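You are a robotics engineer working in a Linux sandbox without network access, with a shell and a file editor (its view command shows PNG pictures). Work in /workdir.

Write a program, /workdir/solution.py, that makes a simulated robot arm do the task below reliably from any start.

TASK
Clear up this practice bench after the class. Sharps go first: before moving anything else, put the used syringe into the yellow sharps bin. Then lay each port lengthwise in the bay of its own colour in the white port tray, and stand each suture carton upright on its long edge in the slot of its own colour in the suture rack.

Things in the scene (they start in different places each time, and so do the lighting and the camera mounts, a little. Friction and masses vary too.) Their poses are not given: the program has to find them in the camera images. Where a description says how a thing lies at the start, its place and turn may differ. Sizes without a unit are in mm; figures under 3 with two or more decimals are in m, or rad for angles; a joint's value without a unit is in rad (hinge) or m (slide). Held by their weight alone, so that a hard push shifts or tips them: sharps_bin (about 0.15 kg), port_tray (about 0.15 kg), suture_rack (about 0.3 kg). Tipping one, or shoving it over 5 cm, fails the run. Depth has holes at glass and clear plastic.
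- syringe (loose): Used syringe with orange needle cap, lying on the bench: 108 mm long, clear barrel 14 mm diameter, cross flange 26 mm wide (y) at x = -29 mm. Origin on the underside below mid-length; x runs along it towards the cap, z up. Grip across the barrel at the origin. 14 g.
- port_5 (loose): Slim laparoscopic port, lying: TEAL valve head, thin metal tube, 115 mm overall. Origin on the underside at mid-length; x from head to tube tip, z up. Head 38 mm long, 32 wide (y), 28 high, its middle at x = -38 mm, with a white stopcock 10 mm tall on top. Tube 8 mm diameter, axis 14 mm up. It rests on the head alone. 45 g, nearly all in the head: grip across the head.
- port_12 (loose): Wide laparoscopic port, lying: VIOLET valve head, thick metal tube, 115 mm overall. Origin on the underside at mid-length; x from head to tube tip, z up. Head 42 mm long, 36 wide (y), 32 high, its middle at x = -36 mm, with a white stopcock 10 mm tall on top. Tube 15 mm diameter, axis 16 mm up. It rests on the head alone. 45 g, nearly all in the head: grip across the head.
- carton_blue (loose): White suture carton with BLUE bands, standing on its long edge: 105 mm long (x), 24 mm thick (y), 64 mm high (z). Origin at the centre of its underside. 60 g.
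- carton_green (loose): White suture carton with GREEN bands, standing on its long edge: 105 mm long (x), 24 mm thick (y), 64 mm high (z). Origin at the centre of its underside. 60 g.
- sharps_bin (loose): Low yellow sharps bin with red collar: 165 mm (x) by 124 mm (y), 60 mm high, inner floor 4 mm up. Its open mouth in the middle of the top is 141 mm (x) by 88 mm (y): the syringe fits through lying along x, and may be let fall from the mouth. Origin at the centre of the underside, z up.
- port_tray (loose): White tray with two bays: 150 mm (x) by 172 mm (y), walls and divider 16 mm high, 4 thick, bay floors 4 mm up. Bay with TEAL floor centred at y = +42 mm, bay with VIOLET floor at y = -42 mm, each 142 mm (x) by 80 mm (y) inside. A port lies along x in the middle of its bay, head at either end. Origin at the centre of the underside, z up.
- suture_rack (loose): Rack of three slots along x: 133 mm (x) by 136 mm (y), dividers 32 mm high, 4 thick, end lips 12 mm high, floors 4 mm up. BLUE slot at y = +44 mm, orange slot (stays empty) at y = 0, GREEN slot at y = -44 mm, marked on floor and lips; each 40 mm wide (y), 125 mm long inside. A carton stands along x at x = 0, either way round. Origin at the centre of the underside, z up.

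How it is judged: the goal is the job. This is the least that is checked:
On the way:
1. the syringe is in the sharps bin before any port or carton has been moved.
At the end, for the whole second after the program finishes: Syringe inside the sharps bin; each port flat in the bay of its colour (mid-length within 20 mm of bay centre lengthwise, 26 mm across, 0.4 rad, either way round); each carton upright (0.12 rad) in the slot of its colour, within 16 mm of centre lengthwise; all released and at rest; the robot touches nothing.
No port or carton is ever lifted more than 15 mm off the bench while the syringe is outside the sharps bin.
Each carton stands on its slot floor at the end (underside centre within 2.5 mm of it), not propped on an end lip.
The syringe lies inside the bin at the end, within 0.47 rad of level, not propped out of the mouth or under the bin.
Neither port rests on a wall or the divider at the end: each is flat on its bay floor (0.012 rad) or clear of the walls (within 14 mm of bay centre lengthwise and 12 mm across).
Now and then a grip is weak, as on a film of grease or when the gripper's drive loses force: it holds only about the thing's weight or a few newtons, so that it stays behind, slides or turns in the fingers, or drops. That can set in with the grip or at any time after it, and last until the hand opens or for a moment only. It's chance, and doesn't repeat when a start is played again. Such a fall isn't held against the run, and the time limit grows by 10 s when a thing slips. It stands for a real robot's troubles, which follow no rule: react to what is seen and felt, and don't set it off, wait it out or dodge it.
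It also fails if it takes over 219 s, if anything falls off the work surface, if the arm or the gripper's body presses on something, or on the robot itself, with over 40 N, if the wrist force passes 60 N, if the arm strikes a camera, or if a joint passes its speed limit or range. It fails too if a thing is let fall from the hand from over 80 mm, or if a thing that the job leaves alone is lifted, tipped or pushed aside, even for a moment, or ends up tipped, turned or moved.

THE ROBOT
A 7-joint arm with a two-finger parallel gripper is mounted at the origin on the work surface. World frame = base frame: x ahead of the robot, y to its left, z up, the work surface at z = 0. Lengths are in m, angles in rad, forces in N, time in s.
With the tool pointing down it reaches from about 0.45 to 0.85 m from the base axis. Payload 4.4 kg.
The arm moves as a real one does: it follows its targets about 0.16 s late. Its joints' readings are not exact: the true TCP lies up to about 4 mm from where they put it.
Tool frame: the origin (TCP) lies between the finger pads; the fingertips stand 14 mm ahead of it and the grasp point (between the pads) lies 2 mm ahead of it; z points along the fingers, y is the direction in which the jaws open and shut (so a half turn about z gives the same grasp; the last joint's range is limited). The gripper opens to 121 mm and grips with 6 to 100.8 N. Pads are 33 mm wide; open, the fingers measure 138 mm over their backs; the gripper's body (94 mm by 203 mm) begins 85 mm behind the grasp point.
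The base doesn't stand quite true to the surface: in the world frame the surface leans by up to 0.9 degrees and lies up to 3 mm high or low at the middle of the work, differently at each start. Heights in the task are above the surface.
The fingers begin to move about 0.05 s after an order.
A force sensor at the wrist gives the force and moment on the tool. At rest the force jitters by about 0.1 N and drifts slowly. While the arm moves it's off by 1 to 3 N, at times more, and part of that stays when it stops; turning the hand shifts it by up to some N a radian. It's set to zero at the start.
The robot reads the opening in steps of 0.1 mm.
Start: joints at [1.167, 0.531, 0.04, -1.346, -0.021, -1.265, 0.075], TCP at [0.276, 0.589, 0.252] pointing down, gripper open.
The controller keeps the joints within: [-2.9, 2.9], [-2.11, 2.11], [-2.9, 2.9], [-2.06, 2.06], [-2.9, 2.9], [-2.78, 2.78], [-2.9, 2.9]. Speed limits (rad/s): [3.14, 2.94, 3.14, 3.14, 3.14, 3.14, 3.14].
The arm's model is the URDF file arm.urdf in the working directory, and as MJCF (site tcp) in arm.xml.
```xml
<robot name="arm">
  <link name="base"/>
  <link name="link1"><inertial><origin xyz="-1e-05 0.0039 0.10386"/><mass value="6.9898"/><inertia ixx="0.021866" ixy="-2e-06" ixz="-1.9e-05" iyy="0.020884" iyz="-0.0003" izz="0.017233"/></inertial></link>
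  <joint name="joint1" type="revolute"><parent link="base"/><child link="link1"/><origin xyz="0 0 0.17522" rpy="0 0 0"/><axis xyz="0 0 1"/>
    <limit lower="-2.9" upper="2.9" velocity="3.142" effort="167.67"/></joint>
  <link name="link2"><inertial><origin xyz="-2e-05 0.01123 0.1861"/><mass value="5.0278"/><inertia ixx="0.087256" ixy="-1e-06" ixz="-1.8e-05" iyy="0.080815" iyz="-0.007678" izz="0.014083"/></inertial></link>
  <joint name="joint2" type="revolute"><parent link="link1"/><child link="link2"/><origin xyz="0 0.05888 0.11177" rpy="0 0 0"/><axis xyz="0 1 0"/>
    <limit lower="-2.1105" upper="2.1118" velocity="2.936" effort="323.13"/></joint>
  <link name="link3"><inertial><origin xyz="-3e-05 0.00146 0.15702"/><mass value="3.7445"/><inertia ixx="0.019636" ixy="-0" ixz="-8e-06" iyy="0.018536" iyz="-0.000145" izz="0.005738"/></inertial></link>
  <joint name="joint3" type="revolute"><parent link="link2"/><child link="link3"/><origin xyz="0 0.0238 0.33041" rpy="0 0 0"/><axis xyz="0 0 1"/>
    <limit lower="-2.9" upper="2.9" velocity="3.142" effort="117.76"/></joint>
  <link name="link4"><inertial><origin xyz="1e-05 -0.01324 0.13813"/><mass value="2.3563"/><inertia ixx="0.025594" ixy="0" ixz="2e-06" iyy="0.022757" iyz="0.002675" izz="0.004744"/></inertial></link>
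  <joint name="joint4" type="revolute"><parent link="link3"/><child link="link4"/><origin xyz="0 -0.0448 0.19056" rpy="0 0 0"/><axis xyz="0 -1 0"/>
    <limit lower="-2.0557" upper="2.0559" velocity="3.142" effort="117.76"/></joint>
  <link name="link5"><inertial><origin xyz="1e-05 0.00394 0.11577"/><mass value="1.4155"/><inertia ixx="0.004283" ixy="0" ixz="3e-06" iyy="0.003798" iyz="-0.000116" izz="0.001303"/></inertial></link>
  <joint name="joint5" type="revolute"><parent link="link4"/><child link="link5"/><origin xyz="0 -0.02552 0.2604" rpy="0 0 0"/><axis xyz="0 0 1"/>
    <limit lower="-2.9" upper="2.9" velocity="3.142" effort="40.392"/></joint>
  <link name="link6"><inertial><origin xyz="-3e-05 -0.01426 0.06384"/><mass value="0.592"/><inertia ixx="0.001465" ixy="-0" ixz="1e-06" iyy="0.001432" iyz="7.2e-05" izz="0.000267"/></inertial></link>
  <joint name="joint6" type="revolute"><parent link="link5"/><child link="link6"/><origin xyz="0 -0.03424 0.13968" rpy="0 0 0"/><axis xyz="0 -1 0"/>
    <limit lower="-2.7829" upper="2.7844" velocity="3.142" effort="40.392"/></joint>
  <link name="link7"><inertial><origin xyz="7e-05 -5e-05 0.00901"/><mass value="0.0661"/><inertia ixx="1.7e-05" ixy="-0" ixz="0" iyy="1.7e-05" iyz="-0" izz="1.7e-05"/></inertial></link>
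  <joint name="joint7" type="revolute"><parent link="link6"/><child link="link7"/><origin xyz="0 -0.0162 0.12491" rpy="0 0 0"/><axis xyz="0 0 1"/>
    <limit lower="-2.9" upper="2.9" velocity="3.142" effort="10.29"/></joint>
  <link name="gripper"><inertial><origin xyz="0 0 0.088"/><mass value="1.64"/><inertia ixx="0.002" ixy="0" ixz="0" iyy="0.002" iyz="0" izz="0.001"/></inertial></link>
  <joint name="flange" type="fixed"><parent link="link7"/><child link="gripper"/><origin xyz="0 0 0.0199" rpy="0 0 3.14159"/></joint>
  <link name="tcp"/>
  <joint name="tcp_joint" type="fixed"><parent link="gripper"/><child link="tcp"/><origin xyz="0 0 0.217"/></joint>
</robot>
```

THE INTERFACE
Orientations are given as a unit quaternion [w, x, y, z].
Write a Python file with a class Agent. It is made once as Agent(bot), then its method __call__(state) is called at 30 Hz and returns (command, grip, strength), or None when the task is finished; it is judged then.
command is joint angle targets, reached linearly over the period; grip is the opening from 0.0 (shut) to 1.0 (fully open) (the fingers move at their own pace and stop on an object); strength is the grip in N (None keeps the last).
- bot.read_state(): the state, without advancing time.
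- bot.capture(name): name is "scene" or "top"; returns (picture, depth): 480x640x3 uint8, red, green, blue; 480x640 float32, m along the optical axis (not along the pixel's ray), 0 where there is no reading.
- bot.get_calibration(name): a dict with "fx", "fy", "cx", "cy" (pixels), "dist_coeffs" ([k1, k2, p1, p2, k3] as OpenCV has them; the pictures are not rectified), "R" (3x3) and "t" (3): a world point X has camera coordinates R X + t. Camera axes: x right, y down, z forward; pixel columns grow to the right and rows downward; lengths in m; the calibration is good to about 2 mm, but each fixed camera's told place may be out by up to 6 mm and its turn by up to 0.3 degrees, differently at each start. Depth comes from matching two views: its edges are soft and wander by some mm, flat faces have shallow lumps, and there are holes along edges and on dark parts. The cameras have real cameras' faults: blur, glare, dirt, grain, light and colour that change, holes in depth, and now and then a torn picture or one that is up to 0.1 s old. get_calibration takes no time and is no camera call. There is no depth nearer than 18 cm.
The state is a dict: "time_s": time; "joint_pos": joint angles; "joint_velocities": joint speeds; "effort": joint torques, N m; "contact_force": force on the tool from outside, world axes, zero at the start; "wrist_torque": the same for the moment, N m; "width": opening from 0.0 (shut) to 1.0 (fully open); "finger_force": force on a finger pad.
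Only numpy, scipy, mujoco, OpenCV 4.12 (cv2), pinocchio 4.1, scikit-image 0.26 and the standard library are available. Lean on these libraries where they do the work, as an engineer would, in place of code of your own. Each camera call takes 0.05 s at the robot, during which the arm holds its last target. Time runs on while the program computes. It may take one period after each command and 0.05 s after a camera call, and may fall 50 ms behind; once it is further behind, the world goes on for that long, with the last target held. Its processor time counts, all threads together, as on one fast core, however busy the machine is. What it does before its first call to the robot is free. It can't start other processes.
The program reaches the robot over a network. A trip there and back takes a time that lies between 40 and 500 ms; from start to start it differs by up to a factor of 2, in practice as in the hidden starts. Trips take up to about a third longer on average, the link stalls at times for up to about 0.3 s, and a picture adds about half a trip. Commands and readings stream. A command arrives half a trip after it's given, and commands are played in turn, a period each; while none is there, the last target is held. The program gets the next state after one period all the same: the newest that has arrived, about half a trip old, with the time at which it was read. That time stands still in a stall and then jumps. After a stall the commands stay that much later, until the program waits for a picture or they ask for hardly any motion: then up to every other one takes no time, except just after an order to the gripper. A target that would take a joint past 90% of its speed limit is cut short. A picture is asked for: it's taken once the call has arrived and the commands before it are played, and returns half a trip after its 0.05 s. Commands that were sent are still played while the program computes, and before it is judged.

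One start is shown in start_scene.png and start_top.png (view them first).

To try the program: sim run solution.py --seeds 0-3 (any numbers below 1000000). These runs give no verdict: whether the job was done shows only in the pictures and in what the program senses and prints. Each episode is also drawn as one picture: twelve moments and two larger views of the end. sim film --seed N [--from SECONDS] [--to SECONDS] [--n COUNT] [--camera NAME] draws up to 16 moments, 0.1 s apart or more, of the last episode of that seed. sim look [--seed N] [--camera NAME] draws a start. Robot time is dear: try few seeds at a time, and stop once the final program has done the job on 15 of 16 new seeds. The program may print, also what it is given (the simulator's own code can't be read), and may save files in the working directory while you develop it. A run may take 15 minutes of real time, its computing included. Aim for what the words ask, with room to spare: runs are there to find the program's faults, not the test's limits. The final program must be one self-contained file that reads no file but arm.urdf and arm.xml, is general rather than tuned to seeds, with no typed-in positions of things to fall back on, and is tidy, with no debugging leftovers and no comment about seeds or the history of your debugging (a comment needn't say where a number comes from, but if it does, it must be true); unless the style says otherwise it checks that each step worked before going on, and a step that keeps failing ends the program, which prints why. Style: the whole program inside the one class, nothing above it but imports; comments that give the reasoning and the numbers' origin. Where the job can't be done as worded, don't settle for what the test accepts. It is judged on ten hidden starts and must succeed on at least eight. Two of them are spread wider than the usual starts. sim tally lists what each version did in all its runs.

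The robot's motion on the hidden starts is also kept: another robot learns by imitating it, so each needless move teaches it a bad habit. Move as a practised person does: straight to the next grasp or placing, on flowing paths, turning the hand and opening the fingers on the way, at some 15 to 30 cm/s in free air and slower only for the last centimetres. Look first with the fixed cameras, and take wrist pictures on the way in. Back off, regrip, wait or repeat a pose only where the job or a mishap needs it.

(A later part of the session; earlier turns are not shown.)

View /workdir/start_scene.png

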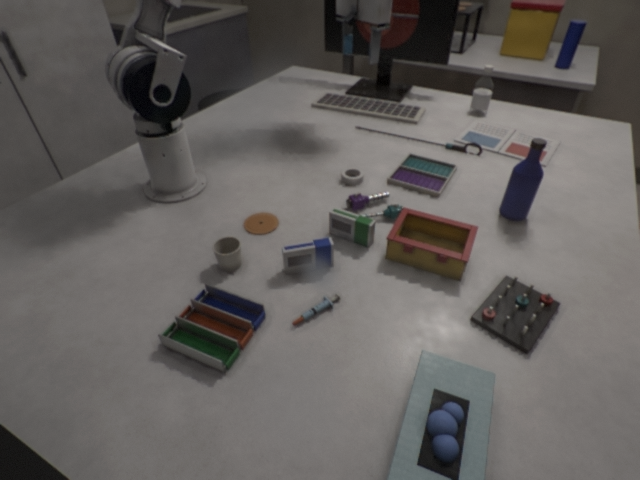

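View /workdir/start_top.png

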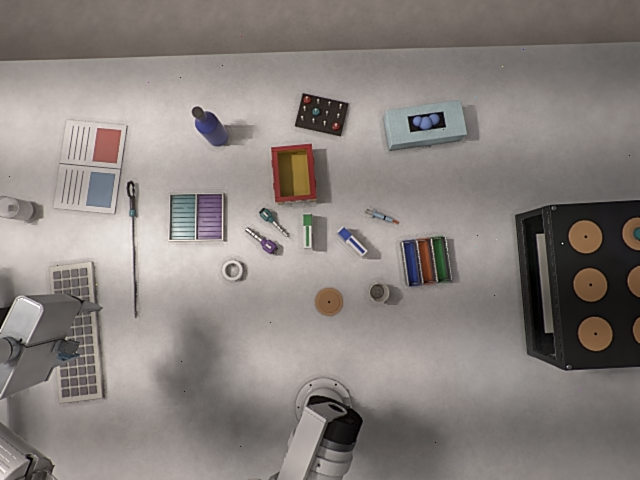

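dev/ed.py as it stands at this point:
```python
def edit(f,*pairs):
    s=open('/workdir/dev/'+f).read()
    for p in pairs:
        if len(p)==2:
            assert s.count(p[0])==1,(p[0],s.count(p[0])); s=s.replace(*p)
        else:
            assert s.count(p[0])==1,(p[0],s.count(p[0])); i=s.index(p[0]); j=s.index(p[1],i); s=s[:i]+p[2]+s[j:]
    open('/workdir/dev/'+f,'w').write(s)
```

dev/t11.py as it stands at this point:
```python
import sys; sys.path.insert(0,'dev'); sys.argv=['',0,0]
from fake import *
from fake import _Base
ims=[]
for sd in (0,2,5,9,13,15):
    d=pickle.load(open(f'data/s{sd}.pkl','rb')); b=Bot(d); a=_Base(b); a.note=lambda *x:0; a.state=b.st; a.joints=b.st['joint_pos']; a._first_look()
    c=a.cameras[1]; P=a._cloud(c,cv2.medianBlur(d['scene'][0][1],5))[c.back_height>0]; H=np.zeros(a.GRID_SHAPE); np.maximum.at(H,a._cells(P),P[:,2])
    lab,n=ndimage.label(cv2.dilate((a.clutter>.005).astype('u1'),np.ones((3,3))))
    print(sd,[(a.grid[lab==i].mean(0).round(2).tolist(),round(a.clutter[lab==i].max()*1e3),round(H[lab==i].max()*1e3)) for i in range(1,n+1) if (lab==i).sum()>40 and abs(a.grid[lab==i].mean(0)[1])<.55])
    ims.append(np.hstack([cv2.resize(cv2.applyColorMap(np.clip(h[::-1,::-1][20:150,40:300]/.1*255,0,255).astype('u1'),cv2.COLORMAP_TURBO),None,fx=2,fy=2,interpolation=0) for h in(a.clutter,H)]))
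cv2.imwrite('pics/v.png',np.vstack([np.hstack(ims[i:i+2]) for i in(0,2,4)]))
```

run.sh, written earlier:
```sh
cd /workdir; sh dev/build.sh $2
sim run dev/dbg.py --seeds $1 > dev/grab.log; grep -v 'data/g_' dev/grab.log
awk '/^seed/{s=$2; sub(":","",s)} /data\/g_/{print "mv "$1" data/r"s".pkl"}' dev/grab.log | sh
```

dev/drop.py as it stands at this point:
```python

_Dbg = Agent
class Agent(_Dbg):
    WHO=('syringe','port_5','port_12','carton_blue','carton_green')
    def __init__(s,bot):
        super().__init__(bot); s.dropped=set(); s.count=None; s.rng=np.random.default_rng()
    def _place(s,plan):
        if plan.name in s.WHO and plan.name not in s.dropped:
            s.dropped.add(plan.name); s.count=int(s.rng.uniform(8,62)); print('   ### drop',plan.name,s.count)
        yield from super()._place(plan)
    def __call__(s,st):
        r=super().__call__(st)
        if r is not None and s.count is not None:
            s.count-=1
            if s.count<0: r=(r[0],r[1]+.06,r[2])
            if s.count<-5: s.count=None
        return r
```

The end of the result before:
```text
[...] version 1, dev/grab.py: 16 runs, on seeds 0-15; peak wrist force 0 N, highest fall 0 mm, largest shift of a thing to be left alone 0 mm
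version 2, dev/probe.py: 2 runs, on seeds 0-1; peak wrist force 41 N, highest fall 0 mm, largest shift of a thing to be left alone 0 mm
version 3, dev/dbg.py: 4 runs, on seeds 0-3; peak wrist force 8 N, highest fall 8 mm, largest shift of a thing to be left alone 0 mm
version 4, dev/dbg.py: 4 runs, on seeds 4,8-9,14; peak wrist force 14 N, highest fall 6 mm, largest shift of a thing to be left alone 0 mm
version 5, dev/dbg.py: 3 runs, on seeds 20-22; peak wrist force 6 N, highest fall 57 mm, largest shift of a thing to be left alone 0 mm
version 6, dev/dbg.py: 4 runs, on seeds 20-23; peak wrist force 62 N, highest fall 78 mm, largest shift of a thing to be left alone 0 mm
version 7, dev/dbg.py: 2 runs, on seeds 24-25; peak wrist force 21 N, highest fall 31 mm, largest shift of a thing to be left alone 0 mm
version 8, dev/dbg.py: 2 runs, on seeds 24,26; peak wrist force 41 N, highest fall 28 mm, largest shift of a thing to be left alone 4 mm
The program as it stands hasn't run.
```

```bash
cd /workdir && python - <<'E'
import sys; sys.path.insert(0,'dev')
from ed import edit
edit('b_job.py',('''        self.clutter = np.zeros(self.GRID_SHAPE)
        for view in views:
''','''        self.clutter, heights = np.zeros(self.GRID_SHAPE), np.zeros((len(views), *self.GRID_SHAPE))
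        for view, plan in zip(views, heights):
'''),('''            if camera.name == "top":
                # Flat things''','''            np.maximum.at(plan, self._cells(points[raised]), points[raised, 2])
            if camera.name == "top":
                # Flat things'''),('''                np.maximum.at(self.clutter, self._cells(points[raised]), points[raised, 2])
''','''        # From above, thin rims read up to 20 mm low. The scene camera sees them from the side, but it
        # smears edges far behind them, so it only adds height where the top camera sees something.
        top, scene = heights
        self.clutter = np.where(top > 0, np.clip(cv2.dilate(scene, np.ones((3, 3))), top, top + 0.025), self.clutter)
'''))
E
python dev/t11.py; python dev/fake.py 0 16 | grep -v pick; rm -f data/g_*
```

```text
0 [([0.32, 0.32], 53, 53), ([0.34, -0.32], 21, 21), ([0.84, 0.03], 27, 27), ([0.85, 0.38], 205, 205), ([0.87, -0.34], 87, 87)]
2 [([0.35, -0.31], 53, 53), ([0.44, 0.15], 19, 19), ([0.81, 0.35], 204, 204), ([0.87, -0.34], 87, 87), ([0.89, 0.15], 28, 28)]
5 [([0.4, -0.28], 52, 52), ([0.44, 0.33], 20, 20), ([0.86, -0.34], 89, 89), ([0.85, 0.31], 201, 201), ([0.86, 0.09], 26, 26)]
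9 [([0.33, 0.28], 52, 52), ([0.4, -0.27], 21, 21), ([0.87, -0.34], 87, 87), ([0.85, 0.35], 205, 205), ([0.9, 0.11], 27, 27)]
13 [([0.37, 0.29], 52, 57), ([0.4, -0.25], 23, 23), ([0.87, -0.34], 88, 88), ([0.88, 0.39], 204, 204), ([0.9, 0.05], 28, 28)]
15 [([0.22, -0.34], 51, 51), ([0.36, 0.31], 24, 24), ([0.86, -0.33], 88, 88), ([0.86, 0.1], 26, 26), ([0.88, 0.37], 202, 202)]
/workdir/data/g_1799219791482245.pkl
0
   inspect {'carton_green', 'carton_blue'}
   moved [0.   0.   0.09]
  time 31.3 [0.91 0.41 1.21 0.59 0.93 0.44 2.08] [1.09] zmax 0.18
/workdir/data/g_1799219793010606.pkl
1
   inspect {'port_12'}
   moved [0.   0.   0.12]
  time 30.9 [0.93 0.44 1.21 0.57 0.93 0.55 2.12] [1.17] zmax 0.13
/workdir/data/g_1799219794734296.pkl
2
   inspect {'port_5'}
   moved [0.04 0.06 0.12]
  time 31.8 [1.12 0.6  1.64 0.94 1.59 0.78 2.23] [1.1] zmax 0.13
/workdir/data/g_1799219796406034.pkl
3
   inspect {'port_12'}
   moved [0.   0.   0.12]
  time 32.3 [1.09 0.47 1.21 0.59 1.17 0.52 1.75] [1.33] zmax 0.14
/workdir/data/g_1799219798248145.pkl
4
   inspect {'port_5'}
   moved [0.07 0.   0.12]
  time 34.6 [1.21 0.58 1.27 0.83 1.16 0.68 1.6 ] [1.31] zmax 0.14
/workdir/data/g_1799219800064368.pkl
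5
   inspect {'carton_blue'}
   moved [0.   0.   0.09]
  time 32.4 [1.02 0.69 1.45 0.83 1.7  0.52 2.2 ] [1.25] zmax 0.15
/workdir/data/g_1799219801837821.pkl
6
   inspect {'carton_blue'}
   moved [0.   0.   0.09]
  time 32.0 [0.73 0.41 1.21 0.57 0.85 0.5  1.88] [1.38] zmax 0.15
/workdir/data/g_1799219803676833.pkl
7
   inspect {'carton_blue', 'port_5'}
   moved [0.   0.   0.09]
  time 30.7 [1.28 0.57 1.42 0.72 1.38 0.44 2.21] [1.33] zmax 0.12
/workdir/data/g_1799219805508611.pkl
8
   inspect {'port_12'}
   moved [0.   0.   0.12]
  time 32.0 [0.97 0.42 1.21 1.18 1.1  1.57 2.02] [1.33 0.09 0.09 0.09 0.09] zmax 0.15
/workdir/data/g_1799219807599481.pkl
9
   inspect {'port_12'}
   moved [0.   0.   0.12]
  time 32.4 [0.99 0.42 1.21 0.74 0.74 0.52 1.98] [1.38 0.08 0.07 0.08 0.08] zmax 0.14
/workdir/data/g_1799219809681693.pkl
10
   inspect {'port_12'}
   moved [0.   0.   0.12]
  time 30.9 [1.29 0.58 1.22 0.76 1.23 0.5  1.85] [1.34] zmax 0.16
/workdir/data/g_1799219811576910.pkl
11
   first syringe [0.74] 0.7390714919667905
   inspect {'carton_green', 'carton_blue'}
   moved [0.   0.   0.09]
  time 31.1 [1.05 0.45 1.31 0.66 1.21 0.51 1.85] [1.23] zmax 0.13
/workdir/data/g_1799219813334382.pkl
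12
   inspect {'port_12', 'port_5'}
   moved [-0.04  0.06  0.12]
  time 32.8 [0.94 0.69 1.55 0.57 1.63 0.58 1.85] [1.28] zmax 0.13
/workdir/data/g_1799219815100534.pkl
13
   inspect {'port_12'}
   moved [0.   0.   0.12]
  time 32.6 [0.86 0.47 1.21 0.88 0.83 0.47 1.53] [1.29] zmax 0.15
/workdir/data/g_1799219816997659.pkl
14
   inspect {'port_5'}
   moved [0.   0.   0.12]
  time 34.8 [1.3  1.02 1.63 0.66 1.89 0.68 1.34] [1.31] zmax 0.16
/workdir/data/g_1799219818829142.pkl
15
   inspect {'port_12'}
   moved [0.   0.   0.12]
  time 30.8 [1.11 0.73 1.35 0.46 1.51 0.55 1.97] [1.05] zmax 0.16
```

```bash
cd /workdir && cat > dev/lay.py <<'E'

_Dbg = Agent
class Agent(_Dbg):
    HOW={'carton_blue':(0,np.eye(3)[1]),'carton_green':(1,np.eye(3)[0])}
    def __init__(s,bot):
        super().__init__(bot); s.laid=set()
    def _next_turn(s,name,top):
        if name in s.HOW and name not in s.laid and top[2]>0: return s.HOW[name]
        return super()._next_turn(name,top)
    def _grips(s,name):
        for g in super()._grips(name):
            if name in s.HOW and name not in s.laid:
                g.home=False
                if g.new_top[2]>0: continue
            yield g
    def _place(s,plan):
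        s.laid.add(plan.name)
        yield from super()._place(plan)
E
sh dev/run.sh 30-31 dev/lay.py | grep -v "check\|release.*None"
```

```text
seed 30: ran (74.9 s, 3.38 s of it while the program computed)
  peaks (forces smoothed over 0.04 s; joint_speed as a share of its limit): {'wrist_N': 6.49, 'joint_speed': 0.71}
  printed:
    2.1 pick syringe [0.63 0.18 0.02 0.77 0.   0.  ] open 0.044 to [ 0.52 -0.45  0.04  0.03  0.    0.  ] 4.35
    7.2 grip 13.741 12.011
    11.6 pick carton_green [ 0.51 -0.21  0.03 -0.98  0.79  0.  ] open 0.054 to [ 0.51 -0.21  0.05 -2.55 -0.79  0.  ] 8.72
    15.1 grip 23.916 11.97
    carton_green was set down for a new grip; looking for it
    21.3 sides [([1.0, 0.0, 0.0], 4480), ([1.0, -0.0, 0.0], 4480)]
    21.3 find carton_green 0.987 [ 532.52 -196.43   52.5 ] [ 1. -0.  0.] +x:4709 +x:4709 +x:4345 +x:4345
    21.3 pick carton_green [ 0.51 -0.21  0.05 -2.54  0.79  0.  ] open 0.054 to [ 0.51 -0.21  0.03 -2.54 -0.79  0.  ] 7.297
    24.1 grip 23.916 11.382
    carton_green was set down for a new grip; looking for it
    29.9 sides [([-0.0, -0.0, 1.0], 4874), ([-0.0, 0.0, -1.0], 4791)]
    29.9 find carton_green 0.991 [ 507.   -214.49    0.2 ] [-0. -0.  1.] +z:5147 +z:5147 +y:0 -y:0 +z:4825 +z:4825 +y:0 -y:0
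    29.9 pick carton_green [ 0.51 -0.21  0.05 -2.54 -0.    0.  ] open 0.054 to [0.49 0.35 0.06 0.04 0.   0.  ] 7.894
    32.2 grip 23.916 11.435
    36.4 pick port_12 [ 0.42  0.26  0.02 -0.64  0.    0.  ] open 0.058 to [ 0.64 -0.07  0.03 -0.11  0.    0.  ] 5.609
    39.0 grip 35.874 11.997
    42.5 pick port_5 [ 0.41 -0.04  0.02 -0.36  0.    0.  ] open 0.062 to [ 0.65  0.01  0.03 -0.11  0.    0.  ] 3.598
    45.4 grip 32.098 11.96
    48.2 pick carton_blue [ 0.49  0.07  0.03 -1.13  0.79  0.  ] open 0.121 to [ 0.5   0.07  0.03 -1.92 -0.79  0.  ] 2.337
    51.2 grip 104.896 11.995
    carton_blue was set down for a new grip; looking for it
    56.8 sides [([-0.0, 1.0, 0.0], 2152), ([-0.0, -1.0, -0.0], 2196)]
    56.8 find carton_blue 0.979 [510.55  96.38  12.2 ] [-0. -1. -0.] +y:2253 +y:2253 +y:2104 +y:2104
    56.8 pick carton_blue [ 0.5   0.07  0.03 -1.91  0.79  0.  ] open 0.121 to [ 0.5   0.08  0.03 -1.91 -0.79  0.  ] 1.289
    59.4 grip 104.791 11.362
    carton_blue was set down for a new grip; looking for it
    65.1 sides [([0.0, 0.0, 1.0], 3178), ([0.0, 0.0, -1.0], 3083)]
    65.1 find carton_blue 0.988 [499.26  64.81   0.2 ] [0. 0. 1.] +z:3387 +z:3387 +z:0 +y:0 -z:0 +z:3149 +z:3149 +z:0 +y:0 -z:0
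    65.1 pick carton_blue [ 0.5   0.06  0.05 -0.34  0.    0.  ] open 0.054 to [0.48 0.43 0.06 0.04 0.   0.  ] 1.815
    68.2 grip 23.916 11.184
seed 31: ran (52.23 s, 2.05 s of it while the program computed)
  peaks (forces smoothed over 0.04 s; joint_speed as a share of its limit): {'wrist_N': 6.01, 'joint_speed': 0.7}
  printed:
    2.0 pick syringe [0.59 0.26 0.02 1.02 0.   0.  ] open 0.044 to [ 0.61 -0.36  0.04 -0.01  0.    0.  ] 3.941
    6.8 grip 13.741 12.003
    11.1 pick port_5 [ 0.4  -0.14  0.02 -0.41  0.    0.  ] open 0.062 to [ 0.48  0.47  0.03 -0.11  0.    0.  ] 9.609
    14.8 grip 31.993 11.98
    19.3 pick carton_blue [ 0.43 -0.07  0.03 -1.4   0.79  0.  ] open 0.121 to [ 0.47  0.19  0.03 -1.4  -0.79  0.  ] 7.923
    23.2 grip 104.791 12.024
    carton_blue was set down for a new grip; looking for it
    29.2 sides [([0.0, 1.0, -0.0], 1830), ([0.0, -1.0, 0.0], 1884)]
    29.2 find carton_blue 0.97 [462.38 218.62  12.2 ] [ 0. -1.  0.] +y:1880 +y:1880 +z:0 +y:1602 +z:0 +y:1775 +y:1775 +z:0 +y:0 +z:0
    29.2 pick carton_blue [ 0.47  0.19  0.03 -1.35  0.55  0.  ] open 0.121 to [ 0.46  0.2   0.03 -1.35 -1.02  0.  ] 5.79
    31.9 grip 105.316 11.893
    carton_blue was set down for a new grip; looking for it
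    37.8 sides [([0.0, -0.0, 1.0], 3620), ([0.0, 0.0, -1.0], 3427)]
    37.8 find carton_blue 0.982 [470.12 187.17   0.2 ] [ 0. -0.  1.] +z:3783 +z:3783 +z:3590 +z:3590
    37.8 pick carton_blue [ 0.47  0.19  0.05  0.16 -0.    0.  ] open 0.054 to [0.65 0.07 0.06 0.14 0.   0.  ] 5.011
    40.8 grip 23.916 11.982
    43.6 pick port_12 [ 0.54 -0.15  0.02  1.63  0.    0.  ] open 0.066 to [0.54 0.38 0.03 3.04 0.   0.  ] 5.074
    46.8 grip 36.189 11.941
    Giving up: there is no room or reach to move carton_green
seed 30 drawn, picture: /workdir/pics/film_39_30.png
seed 31 drawn, picture: /workdir/pics/film_39_31.png
2 run
```

View /workdir/pics/film_39_30.png

View /workdir/pics/film_39_31.png

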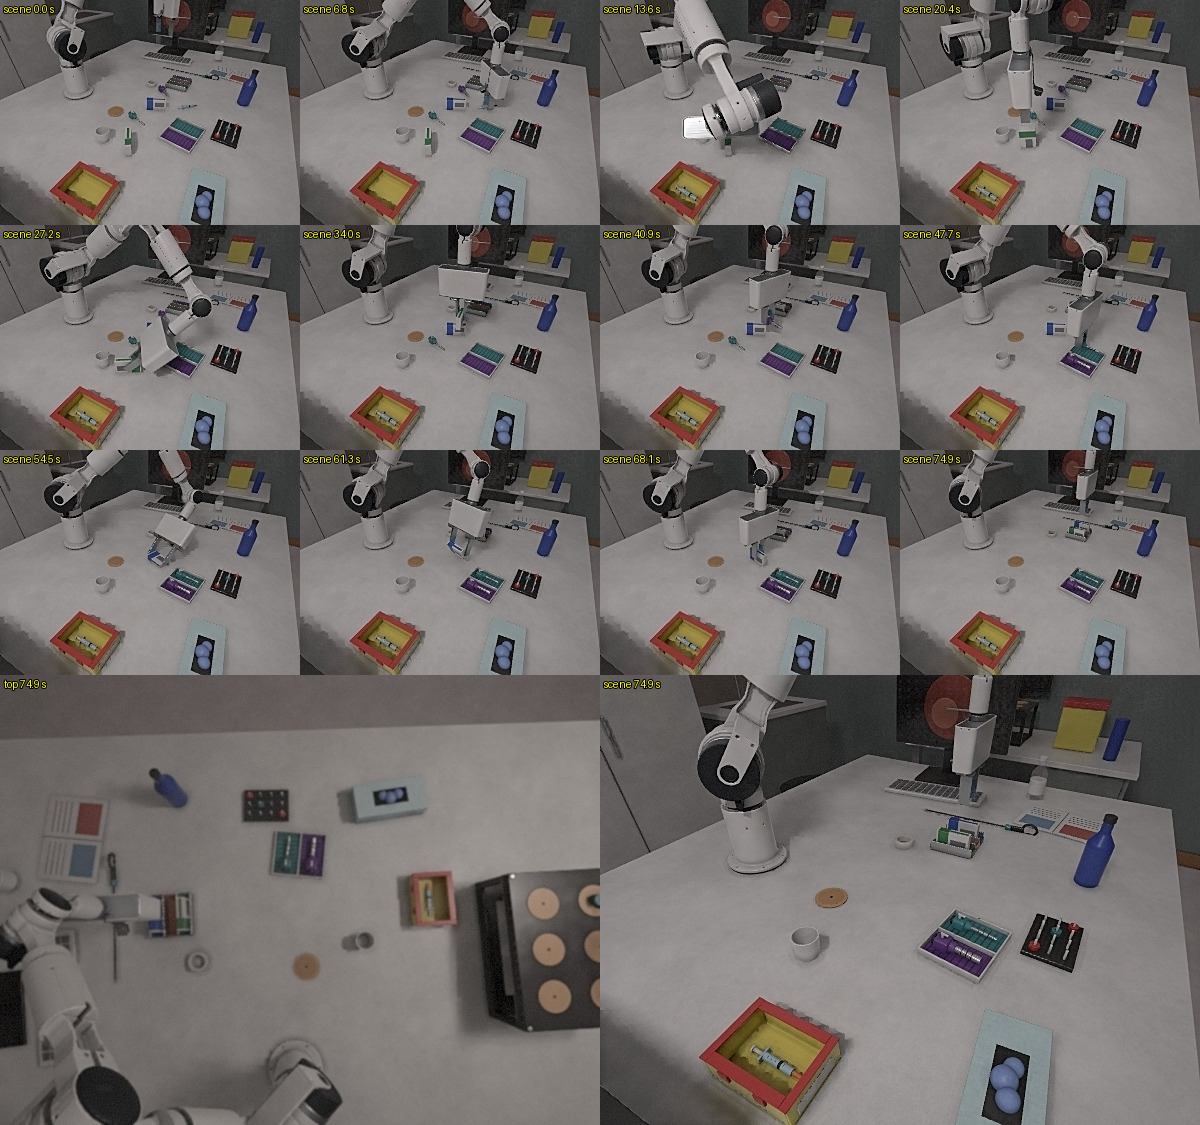

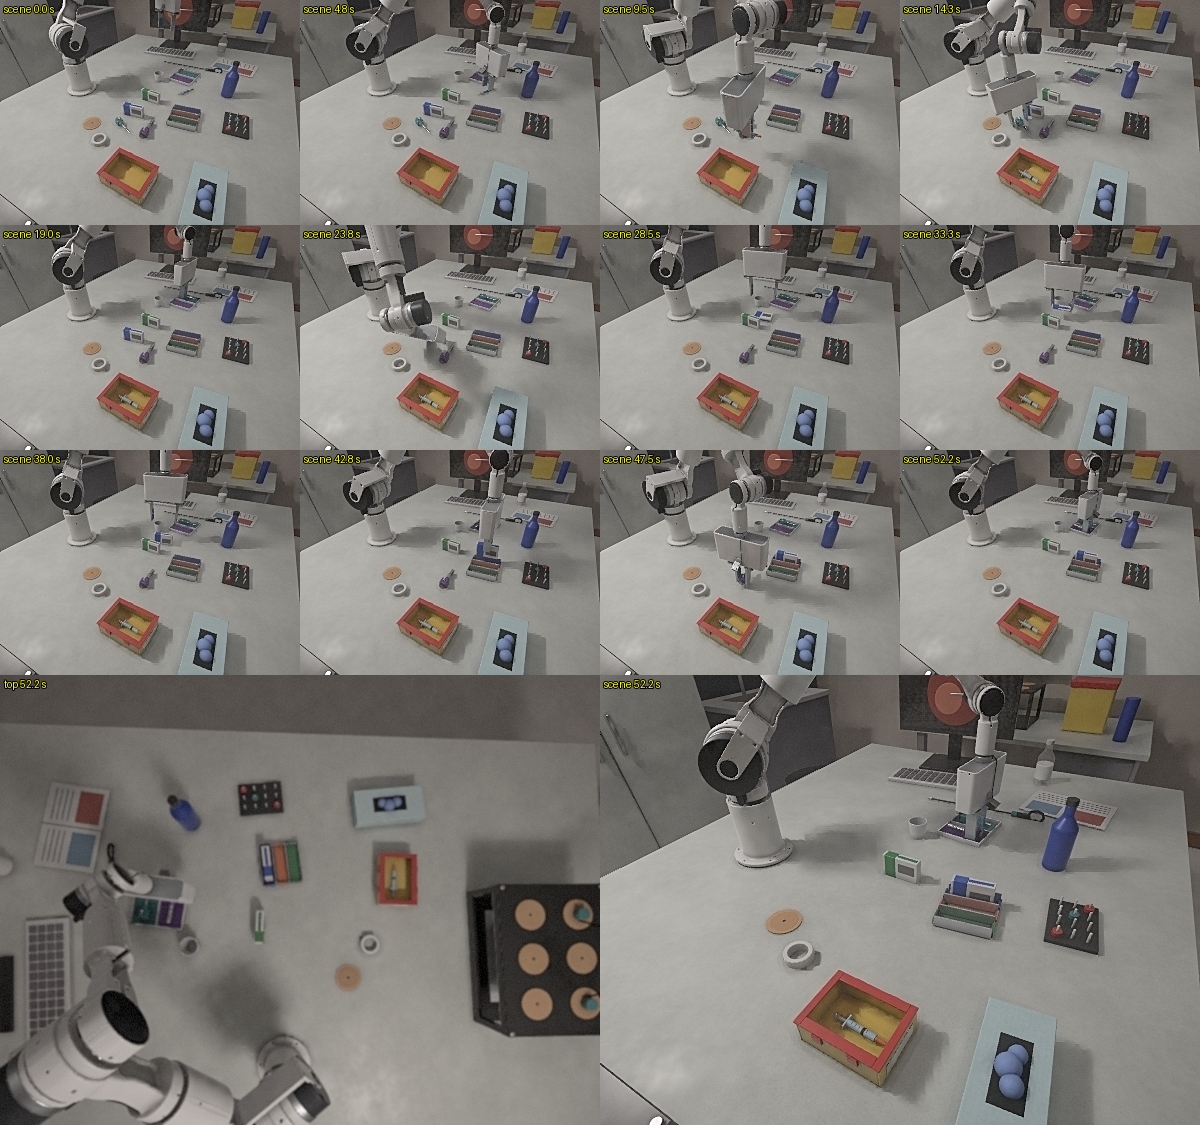

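```bash
cd /workdir && sed -i 's/uniform(8,62)/uniform(8,45)/' dev/drop.py && sh dev/run.sh 32-34 dev/drop.py | grep -v "check\|release.*None\|sides\| grip "
```

```text
seed 32: ran (127.0 s, 12.97 s of it while the program computed)
  peaks (forces smoothed over 0.04 s; joint_speed as a share of its limit): {'wrist_N': 18.83, 'joint_speed': 0.71}
  printed:
    2.0 pick syringe [0.52 0.1  0.02 0.57 0.   0.  ] open 0.044 to [ 0.69 -0.05  0.04 -0.05  0.    0.  ] 2.979
       ### drop syringe 30
    8.8 release syringe slipped out 12.168 0.0 [ 0.06 -0.32  1.25]
    syringe slipped out; looking for it
    12.0 find syringe 0.811 [650.72 -53.75   4.2 ] [0. 0. 1.] +z:596 +z:439 +z:233 +z:10 +z:10 +z:309 +z:361 +z:173 +z:6 +z:10
    12.0 find port_5 0.877 [655.52 153.52  -0.  ] [-0. -0.  1.] -y:382 +z:409 +z:410 +z:410 -z:206 -y:358 +z:380 +z:380 +z:380 -z:305
    13.3 pick carton_green [ 0.48 -0.05  0.05 -0.76  0.    0.  ] open 0.054 to [0.46 0.43 0.06 0.   0.   0.  ] 11.593
       ### drop carton_green 38
    18.0 release carton_green slipped out 22.238 0.0 [-0.99  0.05 -1.02]
    carton_green slipped out; looking for it
    20.3 find carton_green 0.983 [480.9  184.63  10.89] [-0.01 -0.86  0.51] -y:2291 +y:2237 +y:2236 -y:2292 +y:900 -y:4054 +y:4028 +y:4010 -y:4027 +y:785
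    20.3 find port_12 0.933 [493.02 258.61   0.  ] [-0.  0.  1.] +z:422 +z:421 +z:421 +y:406 -y:396 +z:391 +z:390 +z:390 +y:381 -y:366
    20.3 pick carton_green [ 0.48  0.2   0.04 -1.34 -0.52  0.  ] open 0.121 to [ 0.49  0.13  0.03 -1.34  0.52  0.  ] 11.29
    carton_green was set down for a new grip; looking for it
    29.8 find carton_green 0.97 [481.69 148.67   0.2 ] [ 0. -0.  1.] +z:2425 +z:2425 +z:2260 +z:2260
    29.8 pick carton_green [ 0.48  0.15  0.05  0.27 -0.    0.  ] open 0.054 to [0.46 0.43 0.06 0.   0.   0.  ] 10.246
    35.8 pick port_12 [0.46 0.26 0.02 0.08 0.   0.  ] open 0.066 to [ 0.48 -0.32  0.03  0.06  0.    0.  ] 8.803
    port_12 was not reached, the hand met something; looking for it
    37.7 find port_12 0.974 [490.12 261.07  -0.  ] [-0.  0.  1.] +z:1083 +z:1083 +z:1083 -y:1021 -z:816 +z:1008 +z:1006 +z:1006 -y:993 +y:924
    37.7 pick port_12 [0.45 0.26 0.02 0.11 0.   0.  ] open 0.058 to [ 0.48 -0.32  0.03  0.06  0.    0.  ] 8.817
       ### drop port_12 35
    42.8 release port_12 slipped out 34.301 0.0 [-0.16  2.16 -0.3 ]
    port_12 slipped out; looking for it
    45.5 find port_12 0.93 [555.69  11.42  18.  ] [-0.  1.  0.] +y:1195 -y:1128 +z:1028 +y:1200 -z:991 +y:787 -y:525 +z:598 +y:500 -z:315
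    45.5 pick port_12 [ 0.52  0.01  0.03 -0.42  0.79  0.  ] open 0.082 to [ 0.51  0.    0.03  1.15 -0.79  0.  ] 10.79
    port_12 was set down for a new grip; looking for it
    55.9 find port_12 0.946 [500.78  17.65  57.5 ] [ 1. -0.  0.] +x:993 +x:993 +y:0 +z:0 +z:0 +x:961 +x:961 +y:0 +z:0 +z:0
    55.9 pick port_12 [ 0.52  0.01  0.03 -0.42  0.55  0.  ] open 0.086 to [ 0.53 -0.06  0.03  1.15 -1.02  0.  ] 9.599
    port_12 was set down for a new grip; looking for it
    66.1 find port_12 0.954 [518.47 -92.66  -0.  ] [-0.  0.  1.] +z:1025 +z:1025 +z:0 +z:0 +z:0 +z:956 +z:956 +z:0 +z:0 +z:0
    66.1 pick port_12 [ 0.53 -0.06  0.02  1.2   0.    0.  ] open 0.066 to [ 0.55 -0.32  0.03  0.06  0.    0.  ] 7.365
    71.9 pick carton_blue [ 0.67 -0.23  0.05  1.07  0.    0.  ] open 0.054 to [0.46 0.52 0.06 0.   0.   0.  ] 6.588
       ### drop carton_blue 11
    75.7 release carton_blue slipped out 22.343 0.0 [ 0.81 -1.77  0.98]
    carton_blue slipped out; looking for it
    78.1 find carton_blue 0.987 [ 666.97 -234.82    0.2 ] [0. 0. 1.] +z:7453 -z:6881 +z:4577 +z:7450 -y:1530 +z:6970 -z:6441 +z:4291 +z:6974 -y:3928
    78.1 pick carton_blue [ 0.67 -0.23  0.05  1.06 -0.    0.  ] open 0.054 to [0.46 0.52 0.06 0.   0.   0.  ] 6.75
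    87.0 pick port_5 [ 0.69  0.17  0.02  0.6  -0.    0.  ] open 0.062 to [ 0.55 -0.23  0.03  0.06  0.    0.  ] 3.15
       ### drop port_5 29
    92.2 release port_5 slipped out 30.42 0.0 [-1.6  -0.   -1.44]
    port_5 slipped out; looking for it
    94.8 find port_5 0.902 [624.16 138.98  32.24] [-0.  -0.6 -0.8] -z:682 -z:679 -y:657 -z:655 +z:562 -y:657 -z:600 -y:605 -z:627 +z:578
    94.8 find bin 0.956 [691.84 -52.27   0.  ] [0. 0. 1.] +z:32165 +z:32165 +z:32161 +z:32161 +z:32167 +z:30313 +z:30313 +z:30316 +z:30316 +z:30345
    94.8 pick port_5 [ 0.65  0.12  0.03 -0.57 -0.55  0.  ] open 0.082 to [0.64 0.14 0.03 1.78 1.02 0.  ] 4.721
    port_5 was set down for a new grip; looking for it
    107.5 find port_5 0.877 [634.99 134.73  57.5 ] [ 1. -0.  0.] +x:342 +x:342 +z:0 +z:0 +z:0 +x:366 +x:366 +z:3 +z:0 +z:0
    107.5 pick port_5 [ 0.65  0.12  0.03  2.42 -0.55  0.  ] open 0.082 to [0.68 0.1  0.03 2.42 1.02 0.  ] 2.568
    port_5 was set down for a new grip; looking for it
    116.9 find port_5 0.919 [652.41 126.02   0.  ] [0. 0. 1.] +z:343 +z:343 +z:0 +z:0 +z:0 +z:326 +z:326 +z:0 +z:0 +z:0
    116.9 pick port_5 [0.68 0.1  0.02 2.45 0.   0.  ] open 0.062 to [ 0.47 -0.24  0.03  0.06  0.    0.  ] 2.066
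seed 33: ran (82.21 s, 7.93 s of it while the program computed)
  peaks (forces smoothed over 0.04 s; joint_speed as a share of its limit): {'wrist_N': 4.45, 'joint_speed': 0.69}
  printed:
    1.9 pick syringe [0.48 0.05 0.02 0.91 0.   0.  ] open 0.044 to [ 0.53 -0.44  0.04 -0.08  0.    0.  ] 3.988
       ### drop syringe 17
    8.4 release syringe slipped out 12.168 0.0 [ 0.98  1.75 -1.05]
    syringe slipped out; looking for it
    10.8 find syringe 0.932 [482.45  45.3    0.2 ] [0. 0. 1.] +z:444 +z:158 +z:0 +z:0 +z:402 +z:135 +y:0 +y:0
    10.8 pick syringe [0.48 0.04 0.02 0.89 0.   0.  ] open 0.044 to [ 0.53 -0.44  0.04 -0.08  0.    0.  ] 3.134
    18.1 pick carton_green [ 0.65 -0.31  0.05 -0.73  0.    0.  ] open 0.054 to [ 0.55 -0.12  0.06 -0.14  0.    0.  ] 6.089
       ### drop carton_green 14
    22.2 release carton_green slipped out 22.133 0.0 [ 0.92  0.43 -1.41]
    carton_green slipped out; looking for it
    25.1 find carton_green 0.987 [ 644.33 -297.26    0.2 ] [-0. -0.  1.] +z:5802 -z:5386 +z:4449 -z:5386 +x:1445 +z:5428 -z:5039 +z:4169 -z:5036 +x:1258
    25.1 pick carton_green [ 0.64 -0.3   0.05 -0.72 -0.    0.  ] open 0.054 to [ 0.55 -0.12  0.06 -0.14  0.    0.  ] 6.872
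    32.1 pick carton_blue [ 0.49 -0.23  0.05 -0.49  0.    0.  ] open 0.054 to [ 0.56 -0.03  0.06 -0.14  0.    0.  ] 4.643
       ### drop carton_blue 40
    36.6 release carton_blue slipped out 22.343 0.0 [ 0.79 -0.34 -1.09]
    carton_blue slipped out; looking for it
    39.6 find carton_blue 0.983 [549.58 -51.03  25.49] [-0.01  0.87  0.5 ] +y:3307 +y:3362 -y:3378 -y:3290 -y:3303 +y:7914 +y:7784 -y:7659 -y:7901 -y:7530
    39.6 pick carton_blue [ 0.55 -0.03  0.05  1.42  0.53  0.  ] open 0.121 to [ 0.51 -0.25  0.03  1.42 -0.53  0.  ] 5.93
    44.4 release carton_blue slipped out 103.218 0.0 [-0.76  2.18 -2.29]
    carton_blue slipped out; looking for it
    46.4 find carton_blue 0.988 [556.98   5.43  55.79] [-0.   -0.89 -0.46] +y:1809 +y:1845 +z:0 +x:0 -z:0 +y:4762 +y:4754 +z:0 +x:0 -z:0
    49.5 pick carton_blue [ 0.55 -0.03  0.05 -1.68  1.03  0.  ] open 0.121 to [ 0.64  0.2   0.03 -1.68 -1.03  0.  ] 8.827
    carton_blue was set down for a new grip; looking for it
    59.6 find carton_blue 0.978 [643.61 188.95   0.2 ] [ 0. -0.  1.] +z:4437 +z:4437 +z:4437 -z:4124 +z:2340 +z:4231 +z:4231 +z:4232 -z:3886 +z:2270
    59.6 pick carton_blue [ 0.64  0.19  0.05 -0.11  0.    0.  ] open 0.054 to [ 0.56 -0.03  0.06 -0.14  0.    0.  ] 4.584
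    65.7 pick port_5 [0.57 0.07 0.02 0.29 0.   0.  ] open 0.062 to [0.4  0.45 0.03 0.01 0.   0.  ] 3.494
       ### drop port_5 44
    70.3 release port_5 slipped out 30.42 0.0 [ 1.13  0.27 -0.68]
    port_5 slipped out; looking for it
    72.6 find port_5 0.959 [489.47 392.89  36.24] [-0.   0.6 -0.8] -z:1343 -z:1332 +y:1032 -y:1155 -y:1225 -z:1249 -z:1171 +y:977 -y:1067 -y:1067
    75.6 find port_5 0.954 [489.45 392.55  36.24] [ 0.   0.6 -0.8] -z:1392 +y:1347 -z:1298 -z:1310 -y:1306 -z:1338 +y:1285 -y:1268 -z:1229 -y:1118
    78.4 find port_5 0.959 [489.98 391.95  36.24] [-0.   0.6 -0.8] -z:1421 -z:1421 -z:1329 +y:1363 -y:908 -z:1345 -z:1266 -y:1283 +y:1265 -y:883
    80.1 find port_5 0.968 [489.93 392.13  36.24] [-0.   0.6 -0.8] -z:1487 +y:1401 -z:1400 -z:1392 -y:1345 -z:1402 +y:1321 -z:1312 -y:1330 -y:1184
    Giving up: port_5 cannot be found
seed 34: ran (115.12 s, 7.96 s of it while the program computed)
  peaks (forces smoothed over 0.04 s; joint_speed as a share of its limit): {'wrist_N': 6.41, 'joint_speed': 0.7}
  printed:
    0.9 first syringe [0.81] 0.808
    2.2 pick syringe [0.57 0.01 0.02 1.01 0.   0.  ] open 0.044 to [ 0.7  -0.06  0.04  0.05  0.    0.  ] 3.016
       ### drop syringe 26
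    9.9 release syringe slipped out 11.958 0.0 [-0.35  0.3  -0.39]
    syringe slipped out; looking for it
    13.2 find syringe 0.913 [ 577.31 -112.63    0.2 ] [0. 0. 1.] +z:521 +z:169 +z:25 +z:0 +z:0 +z:488 +z:142 +y:1 +z:22 +z:0
    13.2 pick syringe [ 0.58 -0.12  0.02  1.31  0.    0.  ] open 0.044 to [ 0.7  -0.06  0.04  0.05  0.    0.  ] 1.806
    20.0 pick carton_blue [ 0.47 -0.04  0.05 -0.72  0.    0.  ] open 0.054 to [0.54 0.46 0.06 0.06 0.   0.  ] 11.233
       ### drop carton_blue 36
    25.5 release carton_blue slipped out 22.343 0.0 [ 1.21 -0.49 -1.22]
    carton_blue slipped out; looking for it
    27.9 find carton_blue 0.982 [524.04 238.23  47.46] [ 0.03  0.79 -0.62] -y:2335 +y:2217 +y:2217 -y:2339 +y:2218 -y:4703 +y:4728 +y:4703 -y:4704 +y:4699
    27.9 find port_12 0.943 [580.76 228.6    0.  ] [ 0. -0.  1.] +z:703 +y:644 -y:637 +z:706 +z:706 +z:666 +y:612 -y:597 +z:658 +z:658
    27.9 pick carton_blue [ 0.51  0.21  0.03  1.04 -0.63  0.  ] open 0.121 to [0.58 0.12 0.02 1.83 0.03 0.  ] 19.143
    carton_blue was set down for a new grip; looking for it
    38.0 find carton_blue 0.981 [573.89 143.43  12.2 ] [0. 1. 0.] +y:2590 +y:2590 +z:0 +z:0 +z:0 +y:2411 +y:2411 +z:0 +z:0 +z:0
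    38.0 pick carton_blue [ 0.58  0.11  0.03 -1.29  0.79  0.  ] open 0.121 to [ 0.58  0.13  0.03 -1.29 -0.79  0.  ] 10.282
    carton_blue was set down for a new grip; looking for it
    48.1 find carton_blue 0.987 [583.69 111.43   0.2 ] [0. 0. 1.] +z:4031 +z:4031 +z:0 +z:0 -z:0 +z:3782 +z:3782 +z:0 +z:0 -z:0
    48.1 pick carton_blue [0.58 0.11 0.05 0.25 0.   0.  ] open 0.054 to [0.54 0.46 0.06 0.06 0.   0.  ] 10.008
    54.6 pick port_5 [ 0.42  0.16  0.02 -0.71  0.    0.  ] open 0.062 to [ 0.45 -0.38  0.03  0.12  0.    0.  ] 8.727
       ### drop port_5 44
    60.2 release port_5 slipped out 30.42 0.0 [ 2.21 -0.56 -0.79]
    port_5 slipped out; looking for it
    62.8 find port_5 0.955 [ 480.31 -130.55    0.  ] [-0.  0.  1.] +z:1176 +y:1002 -y:986 -z:824 -z:835 +z:1103 +y:970 -y:918 -z:376 -z:449
    62.8 pick port_5 [ 0.44 -0.12  0.02 -0.2  -0.    0.  ] open 0.062 to [ 0.45 -0.38  0.03  0.12  0.    0.  ] 7.371
    69.8 pick carton_green [ 0.53 -0.22  0.05  1.68  0.    0.  ] open 0.054 to [0.55 0.37 0.06 3.2  0.   0.  ] 6.248
       ### drop carton_green 17
    74.3 release carton_green slipped out 22.448 0.0 [-0.59 -0.36  1.94]
    carton_green slipped out; looking for it
    77.1 find carton_green 0.977 [ 607.4  -166.21   12.2 ] [ 0. -1. -0.] -y:4366 +y:4363 -y:4365 +y:4361 +y:1057 -y:4119 +y:4116 -y:4119 +y:4115 +y:0
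    77.1 pick carton_green [ 0.58 -0.17  0.03  0.16 -0.55  0.  ] open 0.121 to [ 0.56 -0.2   0.03 -1.41  1.02  0.  ] 7.909
    carton_green was set down for a new grip; looking for it
    88.4 find carton_green 0.989 [ 558.05 -188.09    0.2 ] [-0. -0.  1.] +z:5303 +z:5303 -x:0 -x:0 +x:0 +z:4980 +z:4980 -x:0 -x:0 +x:0
    88.4 pick carton_green [ 0.56 -0.19  0.05  0.16 -0.    0.  ] open 0.054 to [0.55 0.37 0.06 0.06 0.   0.  ] 5.243
    95.8 pick port_12 [ 0.55  0.24  0.02 -0.39 -0.    0.  ] open 0.066 to [ 0.47 -0.46  0.03  0.12  0.    0.  ] 3.105
       ### drop port_12 12
    99.7 release port_12 slipped out 34.196 0.0 [ 1.12 -0.55 -0.14]
    port_12 slipped out; looking for it
    102.5 find port_12 0.967 [568.26 219.19   0.  ] [ 0. -0.  1.] +z:1680 -y:1556 -z:1359 -z:1358 -z:1344 +z:1584 -y:1501 +y:1421 -z:1337 -y:1452
    102.5 pick port_12 [ 0.54  0.24  0.02 -0.52  0.    0.  ] open 0.066 to [ 0.47 -0.46  0.03  0.12  0.    0.  ] 3.879
seed 32 drawn, picture: /workdir/pics/film_42_32.png
seed 33 drawn, picture: /workdir/pics/film_42_33.png
seed 34 drawn, picture: /workdir/pics/film_42_34.png
3 run
```

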